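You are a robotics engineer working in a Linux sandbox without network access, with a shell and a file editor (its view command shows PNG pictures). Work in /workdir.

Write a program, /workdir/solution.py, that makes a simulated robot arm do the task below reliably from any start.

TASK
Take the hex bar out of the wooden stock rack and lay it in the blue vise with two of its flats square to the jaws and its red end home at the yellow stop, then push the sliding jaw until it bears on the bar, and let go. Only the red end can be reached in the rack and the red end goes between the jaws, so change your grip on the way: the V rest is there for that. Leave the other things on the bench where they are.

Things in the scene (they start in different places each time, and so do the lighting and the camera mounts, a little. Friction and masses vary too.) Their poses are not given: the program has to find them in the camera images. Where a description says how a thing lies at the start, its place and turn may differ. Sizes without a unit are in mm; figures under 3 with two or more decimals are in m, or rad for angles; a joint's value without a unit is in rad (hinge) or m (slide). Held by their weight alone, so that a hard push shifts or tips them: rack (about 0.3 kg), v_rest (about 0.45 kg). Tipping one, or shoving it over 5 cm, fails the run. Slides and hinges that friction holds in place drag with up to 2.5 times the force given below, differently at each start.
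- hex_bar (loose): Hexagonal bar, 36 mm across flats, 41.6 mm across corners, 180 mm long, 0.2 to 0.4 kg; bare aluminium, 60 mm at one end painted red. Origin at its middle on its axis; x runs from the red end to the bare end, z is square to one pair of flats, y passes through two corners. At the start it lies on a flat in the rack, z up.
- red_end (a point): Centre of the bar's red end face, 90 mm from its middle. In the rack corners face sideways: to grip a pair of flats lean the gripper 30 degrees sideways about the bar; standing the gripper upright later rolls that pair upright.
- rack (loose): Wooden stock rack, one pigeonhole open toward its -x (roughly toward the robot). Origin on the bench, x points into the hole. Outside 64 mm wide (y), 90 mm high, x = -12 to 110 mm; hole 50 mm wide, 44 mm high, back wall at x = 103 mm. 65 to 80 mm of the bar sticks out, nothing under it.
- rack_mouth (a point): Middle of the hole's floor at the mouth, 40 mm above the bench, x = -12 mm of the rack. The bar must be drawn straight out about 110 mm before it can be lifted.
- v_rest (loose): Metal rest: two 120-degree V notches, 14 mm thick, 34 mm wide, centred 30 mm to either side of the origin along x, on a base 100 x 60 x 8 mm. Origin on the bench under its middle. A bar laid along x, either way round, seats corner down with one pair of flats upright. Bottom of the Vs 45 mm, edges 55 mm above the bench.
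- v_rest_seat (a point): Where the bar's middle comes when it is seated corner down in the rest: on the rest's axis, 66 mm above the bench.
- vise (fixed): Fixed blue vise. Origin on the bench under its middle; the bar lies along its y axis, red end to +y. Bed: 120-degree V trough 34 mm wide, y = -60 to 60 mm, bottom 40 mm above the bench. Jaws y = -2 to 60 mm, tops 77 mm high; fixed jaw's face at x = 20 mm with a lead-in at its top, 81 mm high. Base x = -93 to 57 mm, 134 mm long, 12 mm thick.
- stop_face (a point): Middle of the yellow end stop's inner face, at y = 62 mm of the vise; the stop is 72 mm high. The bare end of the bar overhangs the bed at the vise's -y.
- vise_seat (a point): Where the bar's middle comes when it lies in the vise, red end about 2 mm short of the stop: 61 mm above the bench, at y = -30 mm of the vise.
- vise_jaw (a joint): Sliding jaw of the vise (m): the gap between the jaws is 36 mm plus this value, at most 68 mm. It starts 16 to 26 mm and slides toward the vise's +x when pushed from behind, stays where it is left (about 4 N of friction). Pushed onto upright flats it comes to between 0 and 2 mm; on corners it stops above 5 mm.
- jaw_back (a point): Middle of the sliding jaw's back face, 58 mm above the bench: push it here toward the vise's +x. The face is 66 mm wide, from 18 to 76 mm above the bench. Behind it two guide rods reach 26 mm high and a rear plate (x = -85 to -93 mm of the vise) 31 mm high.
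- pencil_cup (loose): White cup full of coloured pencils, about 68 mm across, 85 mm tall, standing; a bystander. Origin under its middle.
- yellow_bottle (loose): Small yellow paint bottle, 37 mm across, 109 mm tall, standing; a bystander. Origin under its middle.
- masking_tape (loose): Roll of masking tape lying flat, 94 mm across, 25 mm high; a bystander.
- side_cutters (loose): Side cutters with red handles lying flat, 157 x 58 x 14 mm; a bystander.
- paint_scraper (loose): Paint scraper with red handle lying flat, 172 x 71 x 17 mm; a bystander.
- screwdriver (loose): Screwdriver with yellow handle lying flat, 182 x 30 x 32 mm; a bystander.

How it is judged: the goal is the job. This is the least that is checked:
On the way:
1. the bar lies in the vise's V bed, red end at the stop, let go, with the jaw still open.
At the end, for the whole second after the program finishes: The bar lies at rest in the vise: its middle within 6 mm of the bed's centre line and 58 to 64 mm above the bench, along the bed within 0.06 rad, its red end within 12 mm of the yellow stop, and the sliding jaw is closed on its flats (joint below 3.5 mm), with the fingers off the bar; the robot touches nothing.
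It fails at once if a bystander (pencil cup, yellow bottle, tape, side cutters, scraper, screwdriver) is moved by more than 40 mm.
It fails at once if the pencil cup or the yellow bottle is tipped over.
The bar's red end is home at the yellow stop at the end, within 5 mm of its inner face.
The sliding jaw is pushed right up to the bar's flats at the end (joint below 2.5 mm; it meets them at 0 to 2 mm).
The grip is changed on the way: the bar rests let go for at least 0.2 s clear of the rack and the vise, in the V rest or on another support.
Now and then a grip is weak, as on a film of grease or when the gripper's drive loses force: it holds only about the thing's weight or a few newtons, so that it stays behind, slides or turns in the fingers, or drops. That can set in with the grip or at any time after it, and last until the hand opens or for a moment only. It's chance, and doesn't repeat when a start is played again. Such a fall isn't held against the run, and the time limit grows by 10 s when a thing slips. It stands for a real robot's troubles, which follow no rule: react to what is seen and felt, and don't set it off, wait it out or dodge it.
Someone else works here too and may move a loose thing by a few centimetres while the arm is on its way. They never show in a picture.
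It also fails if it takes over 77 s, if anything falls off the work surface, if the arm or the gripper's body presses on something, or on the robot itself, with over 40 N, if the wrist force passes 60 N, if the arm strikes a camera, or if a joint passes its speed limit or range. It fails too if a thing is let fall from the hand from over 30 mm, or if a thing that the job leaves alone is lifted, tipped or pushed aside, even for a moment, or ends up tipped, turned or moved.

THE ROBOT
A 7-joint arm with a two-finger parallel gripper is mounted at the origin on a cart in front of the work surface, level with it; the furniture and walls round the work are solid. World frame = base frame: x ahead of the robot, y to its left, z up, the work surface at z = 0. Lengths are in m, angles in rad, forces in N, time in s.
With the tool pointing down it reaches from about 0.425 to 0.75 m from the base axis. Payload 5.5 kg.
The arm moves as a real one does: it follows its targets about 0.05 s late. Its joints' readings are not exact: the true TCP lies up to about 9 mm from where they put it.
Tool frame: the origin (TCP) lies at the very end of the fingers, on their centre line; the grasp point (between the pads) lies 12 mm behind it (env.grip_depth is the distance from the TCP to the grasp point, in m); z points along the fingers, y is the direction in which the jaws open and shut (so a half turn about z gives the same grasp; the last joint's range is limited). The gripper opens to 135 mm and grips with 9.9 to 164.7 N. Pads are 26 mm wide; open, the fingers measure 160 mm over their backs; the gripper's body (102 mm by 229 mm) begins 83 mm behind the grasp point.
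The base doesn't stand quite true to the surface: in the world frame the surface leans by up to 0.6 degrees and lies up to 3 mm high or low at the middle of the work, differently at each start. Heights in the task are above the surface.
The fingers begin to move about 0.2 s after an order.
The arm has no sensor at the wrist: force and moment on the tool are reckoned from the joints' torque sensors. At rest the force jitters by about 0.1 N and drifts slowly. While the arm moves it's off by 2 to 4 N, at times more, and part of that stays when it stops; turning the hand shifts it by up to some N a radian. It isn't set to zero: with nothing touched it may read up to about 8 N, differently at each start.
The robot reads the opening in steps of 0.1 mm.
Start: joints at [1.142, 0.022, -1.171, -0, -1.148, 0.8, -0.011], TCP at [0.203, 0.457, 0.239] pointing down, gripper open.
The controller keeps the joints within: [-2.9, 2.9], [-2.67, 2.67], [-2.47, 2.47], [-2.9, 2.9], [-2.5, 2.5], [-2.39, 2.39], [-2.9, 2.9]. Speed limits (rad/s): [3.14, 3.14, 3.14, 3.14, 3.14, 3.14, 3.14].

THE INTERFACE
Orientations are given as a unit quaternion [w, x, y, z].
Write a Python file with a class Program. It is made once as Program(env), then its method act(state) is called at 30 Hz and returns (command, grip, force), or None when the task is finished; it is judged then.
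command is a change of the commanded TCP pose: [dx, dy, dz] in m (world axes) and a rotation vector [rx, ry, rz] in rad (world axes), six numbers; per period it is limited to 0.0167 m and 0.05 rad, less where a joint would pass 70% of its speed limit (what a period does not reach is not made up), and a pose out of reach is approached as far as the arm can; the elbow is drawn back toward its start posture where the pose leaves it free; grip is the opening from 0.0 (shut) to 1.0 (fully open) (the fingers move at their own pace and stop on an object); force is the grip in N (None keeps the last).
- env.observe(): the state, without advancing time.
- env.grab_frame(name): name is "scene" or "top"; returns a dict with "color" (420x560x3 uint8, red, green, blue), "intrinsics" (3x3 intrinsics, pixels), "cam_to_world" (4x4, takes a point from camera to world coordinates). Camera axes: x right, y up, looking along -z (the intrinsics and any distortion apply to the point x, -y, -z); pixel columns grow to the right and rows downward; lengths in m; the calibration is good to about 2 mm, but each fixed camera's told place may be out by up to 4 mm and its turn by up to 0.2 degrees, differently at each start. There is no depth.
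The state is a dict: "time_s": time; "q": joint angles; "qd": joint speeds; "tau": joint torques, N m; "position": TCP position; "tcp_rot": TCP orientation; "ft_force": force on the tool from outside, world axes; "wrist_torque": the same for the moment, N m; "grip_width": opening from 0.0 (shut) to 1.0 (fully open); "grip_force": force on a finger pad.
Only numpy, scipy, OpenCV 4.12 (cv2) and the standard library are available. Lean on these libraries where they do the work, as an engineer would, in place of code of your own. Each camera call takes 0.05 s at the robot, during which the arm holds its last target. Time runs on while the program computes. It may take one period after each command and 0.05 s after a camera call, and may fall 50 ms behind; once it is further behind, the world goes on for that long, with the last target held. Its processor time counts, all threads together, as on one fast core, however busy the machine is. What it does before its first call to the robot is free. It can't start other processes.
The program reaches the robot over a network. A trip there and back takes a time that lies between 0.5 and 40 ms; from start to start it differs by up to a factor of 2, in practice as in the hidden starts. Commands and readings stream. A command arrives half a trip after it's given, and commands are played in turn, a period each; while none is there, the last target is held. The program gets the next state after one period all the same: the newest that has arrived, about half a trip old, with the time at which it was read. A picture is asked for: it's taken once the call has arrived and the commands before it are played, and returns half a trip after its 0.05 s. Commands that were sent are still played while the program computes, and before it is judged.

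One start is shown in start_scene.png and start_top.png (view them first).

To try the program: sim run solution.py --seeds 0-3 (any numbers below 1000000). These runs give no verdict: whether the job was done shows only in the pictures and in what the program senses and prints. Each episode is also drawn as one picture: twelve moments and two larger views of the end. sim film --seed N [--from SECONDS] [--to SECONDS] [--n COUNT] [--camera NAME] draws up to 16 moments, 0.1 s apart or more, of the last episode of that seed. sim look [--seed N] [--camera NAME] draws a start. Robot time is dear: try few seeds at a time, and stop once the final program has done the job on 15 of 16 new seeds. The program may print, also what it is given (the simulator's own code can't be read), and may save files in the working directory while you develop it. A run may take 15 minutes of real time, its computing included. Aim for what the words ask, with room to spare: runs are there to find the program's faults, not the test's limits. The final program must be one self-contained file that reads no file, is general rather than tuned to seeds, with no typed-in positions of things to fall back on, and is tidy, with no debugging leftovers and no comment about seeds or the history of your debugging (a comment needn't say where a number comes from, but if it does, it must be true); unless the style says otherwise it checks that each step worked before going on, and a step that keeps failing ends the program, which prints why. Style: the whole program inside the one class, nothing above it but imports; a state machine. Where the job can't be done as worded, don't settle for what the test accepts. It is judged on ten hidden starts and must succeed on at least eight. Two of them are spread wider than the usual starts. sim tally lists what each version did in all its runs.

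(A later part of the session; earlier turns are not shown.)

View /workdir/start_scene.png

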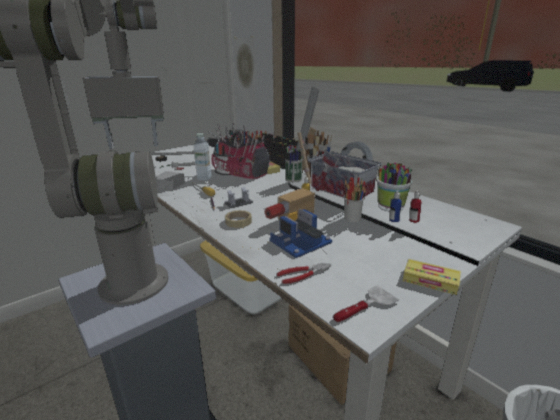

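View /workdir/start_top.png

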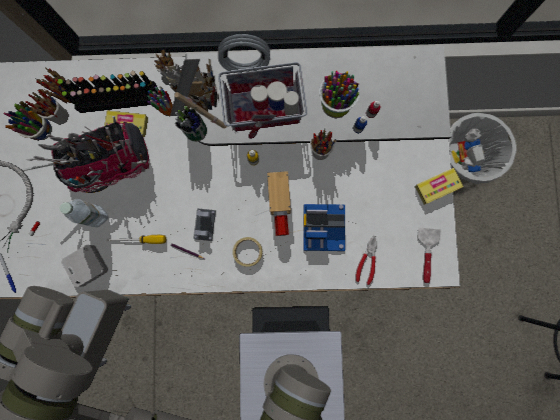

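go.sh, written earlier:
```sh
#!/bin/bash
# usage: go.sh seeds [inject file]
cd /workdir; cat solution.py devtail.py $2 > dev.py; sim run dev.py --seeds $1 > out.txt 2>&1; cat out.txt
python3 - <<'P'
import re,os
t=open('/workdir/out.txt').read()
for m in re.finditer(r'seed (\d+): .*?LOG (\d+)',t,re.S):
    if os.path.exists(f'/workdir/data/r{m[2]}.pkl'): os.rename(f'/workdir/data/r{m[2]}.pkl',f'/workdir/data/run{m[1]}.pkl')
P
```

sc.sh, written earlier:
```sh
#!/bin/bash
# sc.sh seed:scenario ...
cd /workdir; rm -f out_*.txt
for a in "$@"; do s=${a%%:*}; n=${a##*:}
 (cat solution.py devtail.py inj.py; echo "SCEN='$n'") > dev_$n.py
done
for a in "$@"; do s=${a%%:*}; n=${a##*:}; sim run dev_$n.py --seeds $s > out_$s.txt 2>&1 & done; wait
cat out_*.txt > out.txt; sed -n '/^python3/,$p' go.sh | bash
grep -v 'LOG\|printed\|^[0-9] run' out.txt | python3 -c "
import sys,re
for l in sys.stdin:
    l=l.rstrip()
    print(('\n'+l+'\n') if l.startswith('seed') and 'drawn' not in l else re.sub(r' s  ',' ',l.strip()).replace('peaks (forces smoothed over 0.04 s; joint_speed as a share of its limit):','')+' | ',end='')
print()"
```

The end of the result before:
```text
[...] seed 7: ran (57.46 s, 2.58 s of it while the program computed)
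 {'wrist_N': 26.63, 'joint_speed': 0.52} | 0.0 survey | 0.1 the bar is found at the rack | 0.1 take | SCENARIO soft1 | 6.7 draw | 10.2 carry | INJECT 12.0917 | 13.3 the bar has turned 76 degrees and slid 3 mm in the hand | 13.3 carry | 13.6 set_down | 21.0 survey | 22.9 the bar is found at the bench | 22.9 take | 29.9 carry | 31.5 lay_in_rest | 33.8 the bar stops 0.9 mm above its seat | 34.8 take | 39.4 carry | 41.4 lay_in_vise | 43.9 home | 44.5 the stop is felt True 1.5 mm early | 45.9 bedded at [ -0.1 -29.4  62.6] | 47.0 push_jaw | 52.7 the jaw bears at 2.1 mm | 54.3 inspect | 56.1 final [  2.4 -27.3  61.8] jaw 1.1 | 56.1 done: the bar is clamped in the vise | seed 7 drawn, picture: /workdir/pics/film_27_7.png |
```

```bash
cd /workdir && wc solution.py && sed -n 1,480p solution.py
```

```bash
cd /workdir && sed -n 480,930p solution.py
```

```bash
cd /workdir && sed -n 930,1450p solution.py
```

```bash
cd /workdir && cat devtail.py inj.py go.sh sc.sh ed.py; sim tally
```

```text
 1469  8887 79997 solution.py
import collections
import functools
import itertools

import cv2
import numpy as np
from scipy.ndimage import convolve1d
from scipy.spatial import ConvexHull, KDTree
from scipy.spatial.transform import Rotation


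class Program:
    """Moves the hex bar from the rack over the V rest into the vise and closes the jaw.

    Every state is a generator that yields one motion command per period and
    returns the name of the next state:

        survey -> take -> draw -> carry -> lay_in_rest
               -> take -> carry -> lay_in_vise -> home -> push_jaw -> inspect

    A step that goes wrong leads to back_off, set_down or a new survey, which
    goes on from wherever the bar is found.

    One iterated Kalman filter matches the edges of solid models to both
    pictures. Besides the poses of the things it estimates the errors of the
    cameras, of the joint readings and of the bench's level, so that the hand and
    the things are known in one frame. Poses are 4x4 matrices in that frame.
    Lengths are in m, except for the shapes, which are written in mm.
    """

    class Upset(Exception):
        """A step went wrong in a way the program can recover from."""

    class GiveUp(Exception):
        """The job cannot be finished."""

    RATE = 30
    MAX_VISITS = 10
    LAST_LOOK = 72.0

    # The arm: axis of each joint and its offset from the joint before.
    JOINT_AXES = np.array([[0, 0, 1], [0, 1, 0], [0, -1, 0], [0, 0, 1], [0, -1, 0], [0, 1, 0], [0, 0, 1.0]])
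    JOINT_OFFSETS = np.array([[0, 0, 0], [0, 0, 0.2786], [0, 0, 0.3138], [0, 0.0212, 0],
                              [0, 0, 0.4246], [0, 0, 0.1367], [0, -0.0156, 0]])
    TOOL_LENGTH = 0.415
    STROKE = 0.135
    FINGER = 0.0125
    WORK_AREA = ((0.30, 0.82), (-0.47, 0.47))

    # The job.
    FLATS, CORNERS, HALF_BAR = 0.036, 0.0416, 0.090
    MOUTH_X, RACK_AXIS_Z, RACK_HEADROOM = -0.012, 0.058, 0.008
    SAFE_DEPTH = 0.065
    REST_AXIS_Z = 0.0658
    VISE_AXIS_Z, HOME_Y, JAW_BACK_X = 0.0608, -0.028, -0.037
    OPENING = 0.058
    LOOSE_GRIP, LIGHT_GRIP, FIRM_GRIP = 12.0, 20.0, 100.0
    HOVER = 0.055
    CREEP = 0.009
    # Where a loose fixture can be held to slide it: places along its x, height and width.
    HANDLES = dict(rack=((0.049, 0.02, 0.08), 0.06, 0.064), rest=((-0.03, 0.03), 0.035, 0.034))
    MAX_SHIFT = 0.036
    SEEN, PLAINLY_SEEN = 6.0, 15.0

    # The filter's state, and the frame in which each part of it is given.
    SLOTS = dict(top=slice(0, 6), scene=slice(6, 12), hand=slice(12, 19), bench=slice(19, 22),
                 vise=slice(22, 25), jaw=slice(25, 26), rack=slice(26, 29), rest=slice(29, 32),
                 bar=slice(32, 38))
    PARENTS = dict(vise="bench", rack="bench", rest="bench", jaw="vise", left="hand", right="hand")
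    HAND = ("hand", "left", "right")
    ARM = HAND + ("forearm", "wrist")

    # How freely the bar lies on each support: x, y, z and the turns about them.
    PLAY = dict(rack=(0.005, 0.003, 0.0003, 0.005, 0.005, 0.03),
                rest=(0.005, 0.001, 0.0007, 0.01, 0.005, 0.015),
                vise=(0.0015, 0.004, 0.001, 0.005, 0.01, 0.015),
                hand=(0.003, 0.0002, 0.002, 0.004, 0.04, 0.004),
                bench=(0.004, 0.004, 0.004, 0.06, 0.06, 0.06))

    def __init__(self, env):
        cv2.setNumThreads(1)
        self.env = env
        self.models = self.build_models()
        self.probes = self.build_probes()
        self.x = np.zeros(38)
        camera = [0.002] * 3 + [0.0017] * 3
        self.cov = np.diag(np.square(camera * 2 + [0.004] * 7 + [0.002, 0.005, 0.005] + [0.01] * 16))
        self.found = set(self.ARM)
        self.bystanders, self.backgrounds, self.sightings, self.doubted = {}, {}, {}, {}
        self.clutter = np.zeros((0, 2))
        self.support, self.anchor, self.bar_offset = "rack", np.eye(4), np.eye(4)
        self.holding = self.firm = self.regripped = False
        self.focus = self.gripped = self.seat = self.unloaded = None
        self.misses, self.moved = 0, collections.Counter()
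        self.opening, self.force = self.OPENING, self.LIGHT_GRIP
        self.forces = collections.deque(maxlen=8)
        self.trail = collections.deque(maxlen=6)
        self.trim = np.zeros(3)
        self.state = self.sent = self.ref = self.parked = None
        self.machine = self.run()

    def act(self, state):
        self.state = state
        self.forces.append(np.array(state["ft_force"]))
        command = next(self.machine, None)
        return None if command is None else (command, self.opening / self.STROKE, self.force)

    # ------------------------------------------------------------------ states

    def run(self):
        self.sent = self.links(self.state["q"])[-1]
        self.parked = self.sent.copy()
        self.ref = self.to_vector(self.sent)
        name, visits = "survey", collections.Counter()
        try:
            while name != "done":
                visits[name] += 1
                if visits[name] > self.MAX_VISITS:
                    raise self.GiveUp(f"step '{name}' keeps failing")
                self.say(name)
                try:
                    name = yield from getattr(self, name)()
                except self.Upset as upset:
                    self.say(f"{name}: {upset}")
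                    name = "back_off"
            self.say("done: the bar is clamped in the vise")
        except self.GiveUp as reason:
            self.say(f"giving up: {reason}")

    def survey(self):
        """Gets the arm out of the picture, finds everything and decides how to go on."""
        if self.backgrounds:
            yield from self.travel(self.viewpoint())
        whole_bench, self.focus = self.focus is None, None
        if not self.holding:
            self.found.discard("bar")
        frames = self.pictures()
        self.find_bystanders(frames[0])
        for name in ("vise", "rack", "rest"):
            self.find_fixture(name, frames)
        self.fit([("vise", "jaw"), ("rack",), ("rest",)], frames)
        self.fit([self.HAND], frames)
        self.sightings = {name: (frames, self.x.copy()) for name in ("rack", "rest")}
        if self.holding:
            return "carry"
        if not self.find_bar(frames):
            if whole_bench:
                raise self.GiveUp("the bar is not to be seen")
            return "survey"
        self.find_clutter(frames[0])
        if not self.backgrounds:
            self.keep_backgrounds(frames)
        self.say(f"the bar is found at the {self.support}")
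        self.regripped |= self.support == "rest"
        return "push_jaw" if self.bar_is_home() else "take"

    def take(self):
        """Grips the bar where it lies."""
        if self.in_the_way():
            return "make_room"
        grip = self.plan_grip()
        self.opening = self.OPENING

        def backed(distance):
            return self.where("bar") @ grip @ self.pose((0, 0, -distance))

        yield from self.travel(backed(self.HOVER))
        if not self.confirm_bar():
            return "survey"
        if self.grip_cost(grip) > self.grip_cost(self.plan_grip()) + 2.0:
            return "take"
        if self.support == "bench":
            yield from self.move([backed(0.036)], 0.08)
            deeper = min(0.006 * self.misses, 0.012)
            if (yield from self.feel(backed(-deeper), 0.025, 8.0)):
                deeper = (np.linalg.inv(grip) @ self.relative("bar", "hand"))[2, 3] - 0.002
                if deeper < -0.007:
                    raise self.Upset("the fingers strike something beside the bar")
            yield from self.move([backed(-deeper)], 0.03)
        else:
            yield from self.move([backed(0.045), backed(0)], 0.07)
            if not self.confirm_bar():
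                raise self.Upset("the bar is not between the fingers")
            yield from self.move([backed(0)], 0.03)
        yield from self.close_hand()
        if self.grip_is_weak() and self.width() > self.FLATS - 0.003:
            self.say("the grip is weak: gripping anew")
            yield from self.open_hand()
            yield from self.close_hand()
        if not self.FLATS - 0.003 < self.width() < self.CORNERS + 0.003:
            self.misses += 1
            raise self.Upset(f"the fingers close to {self.width() * 1000:.0f} mm")
        in_rack, in_bed = self.support == "rack", self.bar_is_in_bed()
        self.holding, self.firm, self.misses = True, not self.grip_is_weak(), 0
        self.hold_bar(self.relative("hand", "bar"))
        self.gripped = self.relative("hand", "bar")
        if in_rack:
            return "draw"
        if in_bed and self.fits_vise(self.gripped):
            yield from self.move([self.shifted((0, 0, 0.002))], 0.03)
            return "home"
        yield from self.move([self.shifted((0, 0, 0.04))], 0.08)
        return "carry"

    def make_room(self):
        """Slides the rack or the rest just far enough for the bar's bare end to pass on its way into the vise."""
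        name = self.in_the_way()
        shift = self.plan_shift(name)
        self.say(f"the {name} is in the bar's way: sliding it {np.linalg.norm(shift) * 1000:.0f} mm")
        places, height, width = self.HANDLES[name]
        self.opening, self.force = width + 0.024, self.LOOSE_GRIP
        grips = [self.pose((x, 0, height), (0, 0, yaw)) @ self.pose(r=(0, np.pi, 0)) for x in places for yaw in (0, np.pi)]
        grip = min(grips, key=lambda g: self.pose_cost([self.where(name) @ g], self.opening)
                   + 0.3 * abs(self.to_vector(self.where(name) @ g)[3] - self.ref[3]))
        above = self.pose((0, 0, -self.HOVER))
        yield from self.travel(self.where(name) @ grip @ above)
        frames = self.pictures()
        self.fit([self.HAND], frames, reach=2)
        if self.has_moved(name, frames) and self.doubt(name):
            return "survey"
        yield from self.move([self.where(name) @ grip], 0.07)
        self.opening = width - 0.01
        yield from self.wait(0.6)
        if abs(self.width() - width) > 0.007:
            raise self.Upset(f"the fingers do not close on the {name}")
        yield from self.move([self.shifted((*(share * shift), 0.0015)) for share in (0.1, 1.0)], 0.03)
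        self.x[self.SLOTS[name]][:2] += shift
        self.moved[name] += np.linalg.norm(shift)
        yield from self.open_hand(width + 0.024)
        yield from self.move([self.where("hand") @ above], 0.12)
        frames = self.pictures()
        self.follow(name, frames)
        self.sightings[name] = (frames, self.x.copy())
        return "take"

    def draw(self):
        """Draws the bar straight out of the rack, checking that it comes and that the rack stays."""
        bar = self.relative("rack", "bar")
        level = self.pose((bar[0, 3], 0, self.RACK_AXIS_Z + 0.0025),
                          (np.round(np.arctan2(bar[2, 1], bar[2, 2]) / (np.pi / 6)) * np.pi / 6, 0, 0))
        hand, outward = self.hand_at("rack", level, (0, 0, 0)), -self.where("rack")[:3, 0]
        yield from self.move([hand], 0.03)
        for longest in (0.035, 0.12, 0.05):
            left = self.depth_in_rack() + 0.018
            if left < 0.008:
                break
            hand = self.pose(min(left, longest) * outward) @ hand
            yield from self.move([hand], 0.09)
            frames = self.pictures()
            self.fit([self.HAND], frames, reach=2)
            self.see_held_bar(frames)
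            dragged = self.follow("rack", frames)
            if dragged > 0.012 and self.depth_in_rack() > self.SAFE_DEPTH:
                raise self.Upset("the rack comes along with the bar")
        if self.depth_in_rack() > -0.006:
            raise self.Upset("the bar slides in the fingers and stays in the rack")
        if self.droop() > 0.15:
            return "set_down"
        yield from self.move([self.shifted((0, 0, 0.03))], 0.12, settle=False)
        return "carry"

    def carry(self):
        """Checks how the bar sits in the hand and brings it over the rest or the vise."""
        frames = self.pictures()
        self.fit([self.HAND], frames, reach=2)
        self.see_held_bar(frames)
        self.find_bystanders(frames[0])
        held = self.relative("hand", "bar")
        target = "vise" if self.regripped and self.fits_vise(held) else "rest"
        cost, seat = self.plan_seat(target, held)
        overhung = abs(self.grip_point(held)) > 0.025
        if cost > 30 or overhung and held[:3, 0] @ self.gripped[:3, 0] < np.cos(0.17):
            return "set_down"
        if overhung and target == "rest":
            # High enough that the bar does not sweep the rest away should it swing down.
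            hover = self.hand_at(target, seat, (0, 0, 0.14))
            yield from self.travel(hover, lowest=hover[2, 3] - 0.02)
        else:
            yield from self.travel(self.hand_at(target, seat, (0, 0, 0.058)))
        frames = self.pictures()
        self.fit([self.HAND], frames, reach=2)
        if self.see_held_bar(frames):
            return "carry"
        if target == "rest" and self.has_moved("rest", frames) and self.doubt("rest"):
            return "survey"
        self.fit([("rest",) if target == "rest" else ("vise", "jaw")], frames, reach=1)
        self.seat = seat
        return "lay_in_" + target

    def lay_in_rest(self):
        """Lowers the bar until it is felt or seen to lie in the Vs, and lets go."""
        yield from self.move([self.hand_at("rest", self.seat, (0, 0, 0.022))], 0.16)
        touched = yield from self.feel(self.hand_at("rest", self.seat, (0, 0, 0.006)), 0.025, 7.0)
        if not touched:
            touched = yield from self.feel(self.hand_at("rest", self.seat, (0, 0, -0.006)), self.CREEP, 6.0,
                                           self.unloaded)
        if not touched:
            self.see_held_bar(self.pictures())
        height = self.relative("rest", "bar")[2, 3] - self.REST_AXIS_Z
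        self.say(f"the bar stops {height * 1000:.1f} mm above its seat")
        if not -0.004 < height < 0.007:
            self.focus = "rest"
            raise self.Upset("the bar does not come down in the Vs")
        yield from self.let_go("rest")
        self.regripped = True
        return "take"

    def lay_in_vise(self):
        """Lowers the bar between the jaws, clear of the fixed jaw and short of the stop."""
        if self.x[self.SLOTS["jaw"]][0] < 0.007:
            raise self.GiveUp("the vise is not open")
        short = np.clip(self.room_behind_vise(self.found - {"vise", "jaw"}) / 2, 0.003, 0.008)
        yield from self.move([self.hand_at("vise", self.seat, (-0.004, -short, z)) for z in (0.055, 0.038)], 0.07)
        if (yield from self.feel(self.hand_at("vise", self.seat, (-0.004, -short, 0.009)), 0.028, 8.0)):
            raise self.Upset("the bar strikes something on its way down")
        yield from self.move([self.hand_at("vise", self.seat, (-0.0008, -min(short, 0.006), 0.004))], 0.03)
        return "home"

    def home(self):
        """Feels for the stop with the red end, beds the bar and lets go."""
        self.seat = self.plan_seat("vise", self.relative("hand", "bar"))[1]
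        beyond = self.hand_at("vise", self.seat, (-0.0008, 0.007, 0.003))
        felt = yield from self.feel(beyond, self.CREEP, 6.0)
        if felt and self.short_of_stop() > 0.002:
            felt = yield from self.feel(beyond, self.CREEP, 9.0, self.unloaded)
        if not felt:
            self.see_held_bar(self.pictures())
        short = self.short_of_stop()
        if short > 0.005:
            raise self.Upset("the red end does not reach the stop")
        self.say(f"the stop is felt {felt} {short * 1000:.1f} mm early")
        yield from self.move([self.hand_at("vise", self.seat, (-0.0008, -short - 0.001, 0.003))], 0.03)
        yield from self.feel(self.hand_at("vise", self.seat, (-0.0008, -short - 0.001, -0.005)), self.CREEP, 7.0)
        self.say(f"bedded at {(self.relative('vise', 'bar')[:3, 3] * 1000).round(1)}")
        yield from self.let_go("vise")
        self.put_bar("vise", self.pose((0, -0.001, 0)) @ self.seat)
        frames = self.pictures()
        self.focus = "vise"
        return "survey" if self.bar_has_moved(frames) else "push_jaw"

    def push_jaw(self):
        """Pushes the sliding jaw with the closed fingers until it bears."""
        self.opening, self.force = 0.0, self.FIRM_GRIP
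        start = self.x[self.SLOTS["jaw"]][0] + 0.008

        def behind(gap, turn, height=0.054):
            return self.where("vise") @ self.pose((self.JAW_BACK_X - self.FINGER - gap, 0.029, height)) @ turn

        turns = [self.pose(r=(0, 0, a)) @ self.pose(r=(0, np.pi, 0)) for a in np.arange(4) * np.pi / 2]
        turn = min(turns, key=lambda t: self.pose_cost([behind(start, t), behind(0.01, t)], 0.0)
                   + 0.3 * abs(self.to_vector(behind(start, t))[3] - self.ref[3]))
        yield from self.travel(behind(start, turn, 0.1))
        yield from self.move([behind(start, turn, 0.085)], 0.08)
        yield from self.move([behind(start, turn)], 0.06)
        bears = yield from self.feel(behind(0.007, turn), 0.02, 20.0)
        if not bears:
            bears = yield from self.feel(behind(-0.006, turn), self.CREEP, 22.0, self.unloaded)
        gap = self.JAW_BACK_X - self.FINGER - self.relative("vise", "hand")[0, 3]
        self.say(f"the jaw {'bears' if bears else 'does not bear'} at {gap * 1000:.1f} mm")
        self.assume("jaw", max(gap, 0.0), [0.002])
        yield from self.move([behind(gap + 0.012, turn), behind(gap + 0.012, turn, 0.13)], 0.1)
        self.focus = "vise"
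        if not bears or gap > 0.005:
            return "survey"
        return "inspect" if self.state["time_s"] < self.LAST_LOOK else "done"

    def inspect(self):
        """Looks at the finished job from above, with the arm out of the way."""
        yield from self.travel(self.viewpoint())
        frames = self.pictures()
        self.put_bar("vise", self.relative("vise", "bar"))
        self.fit([("vise", "jaw", "bar")], frames, reach=1)
        self.say(f"final {(self.relative('vise', 'bar')[:3, 3] * 1000).round(1)} jaw {self.x[25]*1000:.1f}")
        return "done" if self.bar_is_home() and not self.bar_has_moved(frames) else "survey"

    def set_down(self):
        """Lays a bar that has turned in the fingers on a free patch of the bench.

        The low end is stood on the bench, and the hand sinks on an arc round it
        while the bar turns back between loosened fingers.
        """
        held = self.relative("hand", "bar")
        spot, heading, turn = self.plan_patch(held)
        radius = self.CORNERS / 2

        def measure():
            long_end = -np.sign(self.grip_point(held)) * (turn @ held)[:3, 0]
            return np.arctan2(abs(long_end[2]), long_end[:2] @ heading), self.HALF_BAR + abs(self.grip_point(held))

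        def on_arc(angle, lift):
            xy = spot + heading * (length * (1 - np.cos(angle)) + radius * np.sin(angle))
            z = length * np.sin(angle) + radius * abs(np.cos(angle)) + lift
            return self.where("bench") @ self.pose((*xy, z)) @ turn @ self.pose(-self.pivot(held))

        slope, length = measure()
        slope = max(slope, self.droop())
        yield from self.travel(on_arc(slope if slope < 0.8 else np.pi / 2, 0.025))
        frames = self.pictures()
        self.see_held_bar(frames)
        if self.follow("rest", frames) > 0.015:
            return "set_down"
        held = self.relative("hand", "bar")
        slope, length = measure()
        yield from self.move([on_arc(slope, 0.01)], 0.08)
        self.force, self.firm = self.LOOSE_GRIP, False
        yield from self.feel(on_arc(slope, 0.0), 0.025, 6.0)
        if slope > 0.55:
            yield from self.move([on_arc(a, 0.0) for a in np.linspace(slope, 0.5, 7)[1:]], 0.1, settle=False)
        if (yield from self.feel(on_arc(0.0, 0.002), 0.04, 15.0)) and self.where("hand")[2, 3] > 0.035:
            self.force, self.focus = self.FIRM_GRIP, "rest"
            raise self.Upset("something is in the way on the bench")
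        self.put_bar("hand", np.linalg.inv(self.where("hand")) @ self.bar_lying(spot, heading, held, radius))
        yield from self.let_go("bench")
        self.focus = "bar"
        return "survey"

    def back_off(self):
        """Gets the hand out of trouble. A bar that is still well inside the rack is left there."""
        self.stop()
        depth = self.depth_in_rack()
        if self.holding and -0.006 < depth < self.SAFE_DEPTH:
            yield from self.wait(0.1)
            return "draw"
        if self.holding and depth < 0:
            if np.linalg.norm(self.forces[-1]) > 12 or self.focus:
                yield from self.move([self.shifted((0, 0, 0.04))], 0.08, guard=False)
            return "survey" if self.focus else "carry"
        self.holding = False
        self.put_bar("bench", self.relative("bench", "bar"))
        if self.where("bar")[2, 3] < 0.11:
            self.focus = "bar"
        if self.width() > self.FINGER or self.opening > 0:
            yield from self.open_hand(max(self.OPENING, self.opening + 0.02 * (self.width() > self.OPENING + 0.002)))
        yield from self.move([self.where("hand") @ self.pose((0, 0, -self.HOVER))], 0.12, guard=False, settle=False)
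        return "survey"

    # ------------------------------------------------------------ pieces of work

    def say(self, text):
        print(f"{self.state['time_s']:5.1f} s  {text}")

    def width(self):
        return self.state["grip_width"] * self.STROKE

    def close_hand(self):
        """Closes gently, then squeezes, giving way if the bar pushes the hand aside."""
        unloaded = np.mean(self.forces, axis=0)
        openings = np.r_[np.linspace(self.OPENING, 0.026, 12), np.zeros(20)]
        forces = np.r_[np.full(18, self.LIGHT_GRIP), np.linspace(self.LIGHT_GRIP, self.FIRM_GRIP, 6),
                       np.full(8, self.FIRM_GRIP)]
        for self.opening, self.force in zip(openings, forces):
            push = self.forces[-1] - unloaded
            give = 0.001 * push / np.linalg.norm(push) * (np.linalg.norm(push) > 14)
            yield from self.step(self.ref + np.r_[give, 0, 0, 0], servo=False)

    def open_hand(self, opening=OPENING):
        self.opening = opening
        for _ in range(self.RATE):
            yield from self.step(self.ref, servo=False)
            if self.width() > opening - 0.004:
                return
        raise self.GiveUp("the hand does not open")

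    def grip_is_weak(self):
        return self.state["grip_force"] < 0.4 * self.FIRM_GRIP

    def let_go(self, support):
        """Opens the hand and withdraws it along the fingers."""
        self.put_bar(support, self.relative(support, "bar"))
        self.holding = False
        yield from self.open_hand()
        yield from self.move([self.where("hand") @ self.pose((0, 0, -self.HOVER))], 0.12, settle=False)

    def confirm_bar(self):
        """Refines hand, support and bar; false if the bar is no longer where it was."""
        frames = self.pictures()
        self.fit([self.HAND], frames, reach=3)
        self.find_bystanders(frames[0])
        group = ("bar",) if self.support in ("bench", "vise") else (self.support, "bar")
        moved = self.bar_has_moved(frames) or self.support == "rack" and self.has_moved("rack", frames)
```

```text
        moved = self.bar_has_moved(frames) or self.support == "rack" and self.has_moved("rack", frames)
        if moved and self.doubt("bar"):
            return False
        self.fit([group], frames, reach=1)
        return True

    def doubt(self, name):
        """Asks for a survey of a thing, unless the last one has found it just where it was thought to be."""
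        place = self.where(name)[:3, 3]
        if np.linalg.norm(place - self.doubted.get(name, np.inf)) < 0.005:
            return False
        self.say(f"the {name} is not where it was")
        self.doubted[name], self.focus = place, name
        return True

    # ----------------------------------------------------------------- the bar

    def put_bar(self, support, pose):
        """Takes the bar to be at the given pose in its support's frame."""
        self.support = support
        self.anchor = self.pose(self.pivot(pose) if support == "hand" else pose[:3, 3])
        self.bar_offset = np.linalg.inv(self.anchor) @ pose
        self.assume("bar", 0.0, self.PLAY[support])
        self.found.add("bar")

    def hold_bar(self, held):
        """Takes the bar to be centred and squared between the pads, on flats or on corners."""
        square = self.pose((held[0, 3], 0, held[2, 3]), (0, np.arctan2(-held[2, 0], held[0, 0]), 0))
        self.put_bar("hand", square @ self.pose(r=(np.pi / 2 if self.on_flats() else 0, 0, 0)))

    def on_flats(self):
        return self.width() < self.FLATS + 0.0015

    @staticmethod
    def grip_point(held):
        """Where along the bar the pads are, from its middle."""
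        return (np.array([0, 0, -0.008]) - held[:3, 3]) @ held[:3, 0]

    def pivot(self, held):
        return held[:3, 3] + self.grip_point(held) * held[:3, 0]

    def droop(self, bar=None):
        """The bar's slope."""
        return np.arcsin(min(abs((self.where("bar") if bar is None else bar)[2, 0]), 1.0))

    def depth_in_rack(self):
        """How far the bare end reaches past the rack's mouth; very negative if it is elsewhere."""
        x, y, z = self.apply(self.relative("rack", "bar"), np.array([self.HALF_BAR, 0, 0]))
        return x - self.MOUTH_X if abs(y) < 0.025 and 0.04 < z < 0.085 and x < 0.115 else -1.0

    def bar_is_in_bed(self):
        if self.support != "vise":
            return False
        bar = self.relative("vise", "bar")
        return abs(bar[0, 3]) < 0.006 and abs(bar[2, 3] - self.VISE_AXIS_Z) < 0.005 and bar[1, 0] < -np.cos(0.07)

    def short_of_stop(self):
        return self.HOME_Y - self.relative("vise", "bar")[1, 3]

    def bar_is_home(self):
        return self.bar_is_in_bed() and self.short_of_stop() < 0.004

    def bar_lying(self, spot, heading, held, height):
        """The bar level on the bench, gripped at the spot, its long end along the heading."""
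        along = self.grip_point(held)
        axis = heading * (1 if along < 0 else -1)
        return self.where("bench") @ self.pose((*(spot - along * axis), height), (0, 0, np.arctan2(axis[1], axis[0])))

    # ---------------------------------------------------------------- planning

    def fits_vise(self, held):
        """Whether this grip is on flats and keeps the fingers clear of jaws and bed."""
        depth = -self.pivot(held)[2]
        return (np.cos(6 * np.arctan2(held[1, 1], held[1, 2])) > 0.5 and self.grip_point(held) > -0.008
                and depth * abs(held[0, 0]) + 0.013 * abs(held[2, 0]) < 0.0115
                and self.plan_seat("vise", held)[0] < 30)

    def plan_seat(self, target, held, yaw=None):
        """The cheapest way to lay the held bar corner down: cost and pose in the target's frame."""
        if target == "vise":
            beds = [self.pose((0, self.HOME_Y, self.VISE_AXIS_Z), (0, 0, -np.pi / 2))]
        else:
            along = self.grip_point(held)
            fingers = 0.0 if abs(along) < 0.02 else np.sign(along) * max(abs(along), 0.06)
            shift = np.clip(fingers - along, -0.02, 0.02)
            beds = [self.pose((0, 0, self.REST_AXIS_Z), (0, 0, a)) @ self.pose((shift, 0, 0)) for a in (0, np.pi)]
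        frame, to_hand = self.where(target), np.linalg.inv(held)
        yaw = self.ref[3] if yaw is None else yaw
        best = (np.inf, None)
        for bed, roll in itertools.product(beds, np.radians(np.arange(30, 360, 60))):
            seat = bed @ self.pose(r=(roll, 0, 0))
            hand = frame @ seat @ to_hand
            if hand[2, 2] < -0.7:
                cost = self.pose_cost([hand], None) + 0.3 * abs(self.to_vector(hand)[3] - yaw)
                best = min(best, (cost, seat), key=lambda b: b[0])
        return best

    def plan_grip(self):
        """The cheapest grip, as the hand's pose in the bar's frame."""
        bar, options = self.where("bar"), []
        places = (-0.052, -0.058, 0.002) if self.support == "rack" else (0.002, 0.014, 0.03, -0.012, 0.052, -0.052)
        for (rank, along), roll, pitch, flip in itertools.product(
                enumerate(places), range(12), (0, 0.25, -0.25, 0.5, -0.5), (0, np.pi)):
            depth = 0.009 if self.support in ("rack", "bench") else 0.0075 - 0.01 * abs(pitch)
            grip = (self.pose((along, 0, 0), (roll * np.pi / 6, 0, 0)) @ self.pose(r=(0, pitch, 0))
                    @ self.pose((0, 0, depth), (0, 0, flip)))
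            hand = bar @ grip
            if hand[2, 2] < -0.72:
                # Off the bench the jaws should close level; elsewhere they should close on flats.
                unsuited = 12 * abs(hand[2, 1]) if self.support == "bench" else 0 if roll % 2 else 3
                options.append((0.6 * rank + 2 * abs(pitch) + unsuited, grip))
        best = (np.inf, None)
        for awkward, grip in sorted(options, key=lambda o: o[0]):
            if awkward < best[0]:
                best = min(best, (awkward + self.grip_cost(grip, best[0] - awkward), grip), key=lambda b: b[0])
        if best[0] > 60:
            raise self.GiveUp("the bar lies where the hand cannot grip it")
        return best[1]

    def grip_cost(self, grip, enough=60):
        """The cost of taking the bar with this grip and of laying it down afterwards."""
        hand = self.where("bar") @ grip
        yaw = self.to_vector(hand)[3]
        # Leaning away from the scene camera leaves it a view of the fingers.
        cost = 0.3 * abs(yaw - self.ref[3]) + 0.6 * hand[1, 2]
        cost += self.pose_cost([hand, hand @ self.pose((0, 0, -self.HOVER))], self.OPENING)
        if cost > min(enough, 60):
            return cost
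        if self.support == "rack":
            out = -(self.depth_in_rack() + 0.018) * self.where("rack")[:3, 0]
            cost += self.pose_cost([self.pose(out * share) @ hand for share in (0.3, 0.65, 1.0)], self.FLATS)
        held = np.linalg.inv(grip)
        if self.regripped and self.fits_vise(held):
            return cost + self.plan_seat("vise", held, yaw)[0]
        detour = 40 if self.support == "rest" else 6 * self.regripped
        return cost + self.plan_seat("rest", held, yaw)[0] + detour

    def plan_patch(self, held):
        """A free patch of bench: where the grip ends up, the bar's heading and the hand's turn."""
        here, length = self.where("hand"), self.HALF_BAR + abs(self.grip_point(held))
        long_end = held[:3, 0] * (1 if self.grip_point(held) < 0 else -1)
        side = np.sign(long_end[0]) if abs(long_end[0]) > 0.05 else 1.0
        yaw = self.to_vector(here)[3]
        options = []
        for dx, dy, swing in itertools.product(np.arange(-8, 9) * 0.025, np.arange(-12, 13) * 0.025,
                                               (0, 0.5, -0.5, 1.0, -1.0, 1.5, -1.5)):
            for room, cramped in ((0.075, 0.0), (0.045, 0.12)):
                options.append((np.hypot(dx, dy) + 0.06 * abs(swing) + cramped, here[:2, 3] + (dx, dy), yaw + swing, room))
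        (x0, x1), (y0, y1) = self.WORK_AREA
        for _, spot, yaw, room in sorted(options, key=lambda o: o[0]):
            turn = self.pose(r=(0, 0, yaw)) @ self.pose(r=(0, np.pi, 0))
            heading = side * turn[:2, 0]
            line = spot + np.linspace(length - 2 * self.HALF_BAR, length + 0.02, 10)[:, None] * heading
            if (line < (x0 + 0.05, y0 + 0.08)).any() or (line > (x1 - 0.1, y1 - 0.08)).any():
                continue
            if self.clutter_distance(line).min() < 0.04:
                continue
            if self.distance(np.c_[line, np.full(len(line), 0.006)]).min() < room:
                continue
            if self.pose_cost([self.pose((*spot, 0.015)) @ turn], self.OPENING) < 2:
                return spot, heading, turn
        raise self.GiveUp("no free patch to set the bar down on")

    def room_behind_vise(self, names, shift=(0, 0)):
        """The room that some things, if shifted, leave round the bare end of the bar in the vise."""
        end = np.mgrid[-0.022:0.021:0.006, self.HOME_Y - self.HALF_BAR:-0.07:0.008, 0.05:0.09:0.03].reshape(3, -1).T
        return self.distance(self.apply(self.where("vise"), end) - (*shift, 0), names).min()

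    def in_the_way(self):
        """The empty rack or rest, if it stands where the bar is to go and may still be shifted."""
        for name in self.HANDLES:
            if name != self.support and self.room_behind_vise({name}) < 0.006 and self.plan_shift(name) is not None:
                return name
        return None

    def plan_shift(self, name):
        """The shortest shift that makes room for the bar and brings the thing no closer to others."""
        (x0, y0, _), (x1, y1, _) = self.models[name]["bounds"]
        footprint = self.apply(self.where(name), np.mgrid[x0:x1:12j, y0:y1:7j, 0.006:0.007].reshape(3, -1).T)

        def room(shift):
            points = footprint + (*shift, 0)
            return min(self.distance(points, self.found - {name}).min(), self.clutter_distance(points[:, :2]).min())

        for length in np.arange(0.006, self.MAX_SHIFT - self.moved[name], 0.003):
            shifts = [length * np.array([np.cos(a), np.sin(a)]) for a in np.arange(16) * np.pi / 8]
            shifts = [s for s in shifts if self.room_behind_vise({name}, s) > 0.012 and room(s) >= min(room((0, 0)), 0.008)]
            if shifts:
                return max(shifts, key=lambda s: self.room_behind_vise({name}, s))
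        return None

    def viewpoint(self):
        """A pose from which the arm does not hide the thing in focus, or any of the bench."""
        if self.focus is None and not self.holding:
            return self.parked
        x, y = self.where(self.focus or "rest")[:2, 3]
        bearing = np.arctan2(y, x)
        bearing += -0.6 if bearing > (0.0 if self.holding else 0.25) else 0.6
        vector = self.ref.copy()
        vector[:3] = 0.45 * np.cos(bearing), 0.45 * np.sin(bearing), 0.14
        vector[3] = bearing + np.clip(vector[3] - bearing, -2.0, 2.0)
        vector[4:] *= self.holding
        while self.shortfall([self.to_pose(vector)], self.width(), self.holding) > 0 and vector[2] < 0.25:
            vector[2] += 0.02
        return self.to_pose(vector)

    def wrist_turn(self, hand):
        """Roughly the last joint's value for this pose."""
        wrist = hand[:3, 3] - self.TOOL_LENGTH * hand[:3, 2]
        return self.wrap(np.arctan2(wrist[1], wrist[0]) - self.to_vector(hand)[3])

    def pose_cost(self, hands, opening):
        """Grows with the hand's tilt, with want of room and with leaving the arm's reach."""
        cost = 1.5 * np.arccos(min(-hands[0][2, 2], 1.0)) + 400 * self.shortfall(hands, opening)
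        for hand in hands:
            wrist = hand[:3, 3] - self.TOOL_LENGTH * hand[:3, 2] - self.JOINT_OFFSETS[1]
            cost += 500 * max(np.linalg.norm(wrist) - 0.83, 0) + 30 * max(0.33 - np.hypot(*wrist[:2]), 0)
            cost += 100 * (abs(self.wrist_turn(hand)) > 2.65)
        return cost

    def shortfall(self, hands, opening, with_bar=False):
        """How much room is missing round the body and, given their opening, the fingers."""
        hands = np.array(hands)

        def placed(points):
            return (points @ hands[:, :3, :3].transpose(0, 2, 1) + hands[:, None, :3, 3]).reshape(-1, 3)

        body = placed(self.probes["body"])
        (_, x1), (y0, y1) = self.WORK_AREA
        outside = np.minimum(np.maximum(body[:, 0] - x1, np.maximum(y0 - body[:, 1], body[:, 1] - y1)),
                             np.minimum(0.25 - body[:, 2], body[:, 0] - 0.4))
        missing = max(0.018 - self.distance(body).min(), 0.1 * outside.max(), 0.0)
        if opening is not None:
            finger = self.probes["finger"] + (0, opening / 2, 0)
            tips = placed(np.vstack([finger, finger * (1, -1, 1)]))
            height = self.apply(np.linalg.inv(self.where("bench")), tips)[:, 2]
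            low = np.maximum(self.clutter_distance(tips[:, :2]) - 0.003, height - 0.026)
            missing = max(missing, 3 * (0.003 - min(self.distance(tips).min(), height.min() - 0.003)), 0.003 - low.min())
        if with_bar:
            axis = placed(self.apply(self.relative("hand", "bar"), np.outer(np.linspace(-0.08, 0.08, 9), (1, 0, 0))))
            missing = max(missing, 0.037 - min(self.distance(axis).min(), axis[:, 2].min() - 0.02))
        return missing

    def distance(self, points, names=None):
        """A lower bound of each point's distance from the things that stand on the bench."""
        nearest = np.full(len(points), 0.08)
        for name in (self.found if names is None else names) - {"bar", *self.ARM}:
            pose, model = self.where(name), self.models[name]
            local = (points - pose[:3, 3]) @ pose[:3, :3]
            low, high = model["bounds"]
            near = np.flatnonzero(((local > low - 0.08) & (local < high + 0.08)).all(axis=1))
            if len(near):
                heights = model["planes"][..., :3] @ local[near].T + model["planes"][..., 3:]
                nearest[near] = np.minimum(nearest[near], heights.max(axis=1).min(axis=0))
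        return nearest

    def clutter_distance(self, xy):
        if not len(self.clutter):
            return np.full(len(xy), np.inf)
        return self.clutter_tree.query(xy)[0]

    def hand_at(self, target, seat, offset):
        """The hand's pose that puts the held bar at an offset from its seat."""
        return self.where(target) @ self.pose(offset) @ seat @ self.relative("bar", "hand")

    def shifted(self, offset):
        return self.pose(offset) @ self.where("hand")

    # ------------------------------------------------------------------ motion

    def to_vector(self, pose):
        """Position, yaw and tilt. The yaw is counted so that the last joint stays off its stops."""
        axis = np.array([pose[1, 2], -pose[0, 2], 0.0])
        tilt = axis / np.sinc(np.arccos(np.clip(-pose[2, 2], -1, 1)) / np.pi)
        level = self.pose(r=-tilt) @ pose
        bearing = np.arctan2(pose[1, 3], pose[0, 3])
        yaw = bearing + self.wrap(np.arctan2(-level[1, 0], -level[0, 0]) - bearing)
        return np.r_[pose[:3, 3], yaw, tilt[:2]]

    def to_pose(self, vector):
        return self.pose(vector[:3], (*vector[4:], 0)) @ self.pose(r=(0, 0, vector[3])) @ self.pose(r=(0, np.pi, 0))

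    def as_read(self, pose):
        """The vector that the joint readings show when the hand truly is at this pose."""
        true, read = self.where("hand"), self.links(self.state["q"])[-1]
        result = np.eye(4)
        result[:3, :3] = read[:3, :3] @ true[:3, :3].T @ pose[:3, :3]
        result[:3, 3] = pose[:3, 3] + read[:3, 3] - true[:3, 3]
        return self.to_vector(result)

    def step(self, ref, servo=True):
        """One period. A feedback trim works against the joints' stiction."""
        self.ref = ref
        self.trail.append(ref[:3])
        if servo:
            trail = np.array(self.trail)
            recent = np.vstack([np.linspace(a, b, 8) for a, b in zip(trail, np.vstack([trail[1:], trail[-1:]]))])
            errors = recent - self.state["position"]
            error = errors[np.linalg.norm(errors, axis=1).argmin()]
            self.trim += 0.2 * (np.clip(1.2 * error, -0.004, 0.004) - self.trim)
        else:
            self.trim *= 0.7
        goal = self.pose(self.trim) @ self.to_pose(ref)
        shift = goal[:3, 3] - self.sent[:3, 3]
        turn = Rotation.from_matrix(goal[:3, :3] @ self.sent[:3, :3].T).as_rotvec()
        shift *= min(1.0, 0.0165 / (np.linalg.norm(shift) + 1e-12))
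        turn *= min(1.0, 0.049 / (np.linalg.norm(turn) + 1e-12))
        self.sent[:3, :3] = self.pose(r=turn)[:3, :3] @ self.sent[:3, :3]
        self.sent[:3, 3] += shift
        yield np.r_[shift, turn]
        if self.holding and self.width() < self.FLATS - 0.006:
            self.holding = False
            raise self.Upset("the bar has slipped out of the fingers")
        if self.holding and self.firm and self.grip_is_weak():
            self.firm = False
            raise self.Upset("the grip has gone weak")

    def wait(self, seconds):
        for _ in range(round(seconds * self.RATE)):
            yield from self.step(self.ref, servo=False)

    def stop(self):
        """Makes the pose the arm is at its target."""
        self.ref = self.to_vector(self.links(self.state["q"])[-1])
        self.trim[:] = 0
        self.trail.clear()

    def move(self, poses, speed, guard=True, settle=True):
        yield from self.follow_path([self.as_read(p) for p in poses], speed, guard, settle)

    def follow_path(self, vectors, speed, guard=True, settle=True):
        """Runs through the waypoints with rounded corners and waits for the arm to arrive."""
        path = np.array([self.ref, *vectors])
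        legs = np.diff(path, axis=0)
        seconds = np.maximum(np.linalg.norm(legs[:, :3], axis=1) / speed, np.linalg.norm(legs[:, 3:], axis=1) / 1.25)
        ticks = np.r_[0, np.cumsum(seconds * self.RATE + 1e-6)]
        ramp = int(np.clip(speed * 22, 2, 7))
        times = np.arange(1 - ramp, np.ceil(ticks[-1]) + ramp + 1)
        refs = np.column_stack([np.interp(times, ticks, column) for column in path.T])
        window = np.hanning(2 * ramp + 1)
        unloaded = np.mean(self.forces, axis=0)
        for ref in convolve1d(refs, window / window.sum(), axis=0, mode="nearest"):
            yield from self.step(ref)
            force = self.forces[-1]
            if guard and np.linalg.norm(force) > 20 and np.linalg.norm(force - unloaded) > 22:
                raise self.Upset("the hand has run into something")
        if settle:
            yield from self.settle()

    def settle(self):
        """Waits for the arm; what the controller has left undone is commanded again."""
        for _ in range(3):
            for tick in range(15):
                yield from self.step(self.ref)
                error = np.abs(self.to_vector(self.links(self.state["q"])[-1]) - self.ref)
                if tick >= 2 and error[:3].max() < 0.001 and error[3:].max() < 0.008:
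                    return
            if error[:3].max() < 0.003 and error[3:].max() < 0.015:
                return
            self.sent = self.links(self.state["q"])[-1]
            self.trim[:] = 0
        raise self.Upset("the arm does not reach its target")

    def travel(self, goal, lowest=0.11):
        """Goes to the goal on an arc round the base, low and round tall things rather than over them."""
        start, end = self.ref, self.as_read(goal)
        extent = np.abs(end - start)
        share = np.linspace(0, 1, 2 + int(extent[:2].max() / 0.025 + extent[3:].max() / 0.15))
        radii = [np.hypot(*v[:2]) for v in (start, end)]
        bearing = np.interp(share, (0, 1), [np.arctan2(v[1], v[0]) for v in (start, end)])
        long_way = len(share) > 5
        allowed = 0.001
        if not long_way:
            allowed += self.shortfall([self.to_pose(start), self.to_pose(end)], self.width(), self.holding)
        routes = []
        for outermost in (np.inf, 0.54, 0.47) if long_way and self.holding else (np.inf,):
            path = start + share[:, None] * (end - start)
            radius = np.minimum(np.interp(share, (0, 1), radii), outermost)
            path[:, 0], path[:, 1] = radius * np.cos(bearing), radius * np.sin(bearing)
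            path = np.vstack([np.linspace(start, path[0], int((radii[0] - radius[0]) / 0.025), endpoint=False), path,
                              np.linspace(end, path[-1], int((radii[1] - radius[-1]) / 0.025), endpoint=False)[::-1]])
            poses = np.array([self.to_pose(v) for v in path])
            for level in np.arange(lowest if long_way else 0.0, 0.28, 0.015):
                poses[:, 2, 3] = np.maximum(path[:, 2], level) - 0.012 * long_way
                if self.shortfall(poses, self.width(), self.holding) <= allowed:
                    break
            path[:, 2] = np.maximum(path[:, 2], level)
            routes.append((level + 0.15 * np.linalg.norm(np.diff(path[:, :2], axis=0), axis=1).sum(), path))
            if level < max(0.16, lowest + 0.01):
                break
        yield from self.follow_path([*min(routes, key=lambda r: r[0])[1], end], 0.33 if long_way else 0.2)

    def feel(self, goal, speed, threshold, unloaded=None):
        """Moves toward the goal until the force against the motion passes the threshold."""
        self.unloaded = np.mean(self.forces, axis=0) if unloaded is None else unloaded
        start, end = self.ref, self.as_read(goal)
        length = np.linalg.norm(end[:3] - start[:3]) + 1e-9
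        direction = (end[:3] - start[:3]) / length
        ticks = int(length / speed * self.RATE) + 1
        for tick in range(1, ticks + 5):
            yield from self.step(start + (end - start) * min(tick / ticks, 1.0))
            change = self.forces[-1] - self.unloaded
            if -change @ direction > threshold or np.linalg.norm(change) > threshold + 25:
                self.stop()
                yield from self.wait(0.1)
                return True
        return False

    # ---------------------------------------------------------------- geometry

    @staticmethod
    @functools.lru_cache(maxsize=4096)
    def turned(x, y, z):
        result = np.eye(4)
        result[:3, :3] = cv2.Rodrigues(np.array([x, y, z], float))[0]
        return result

    def pose(self, p=(0, 0, 0), r=(0, 0, 0)):
        """The pose with a position and a rotation vector."""
        result = self.turned(*r).copy()
        result[:3, 3] = p
        return result

    @staticmethod
    def apply(pose, points):
        return points @ pose[:3, :3].T + pose[:3, 3]

    @staticmethod
    def wrap(angle):
        return (angle + np.pi) % (2 * np.pi) - np.pi

    def links(self, q):
        """The frames of the seven joints and of the tool."""
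        frames = [np.eye(4)]
        for offset, axis, angle in zip(self.JOINT_OFFSETS, self.JOINT_AXES, q):
            frames.append(frames[-1] @ self.pose(offset, axis * angle))
        return frames[1:] + [frames[-1] @ self.pose((0, 0, self.TOOL_LENGTH))]

    def where(self, name, x=None, state=None):
        """The pose of a thing for a filter state and a robot state, by default the present ones."""
        x = self.x if x is None else x
        state = self.state if state is None else state
        if name in self.bystanders:
            return self.pose((*self.bystanders[name], 0))
        if name in ("hand", "forearm", "wrist"):
            return self.links(state["q"] + x[self.SLOTS["hand"]])[dict(hand=7, forearm=3, wrist=4)[name]]
        if name in ("left", "right"):
            half = state["grip_width"] * self.STROKE / (2 if name == "left" else -2)
            return self.where("hand", x, state) @ self.pose((0, half, 0))
        value = x[self.SLOTS[name]]
        if name == "bench":
```

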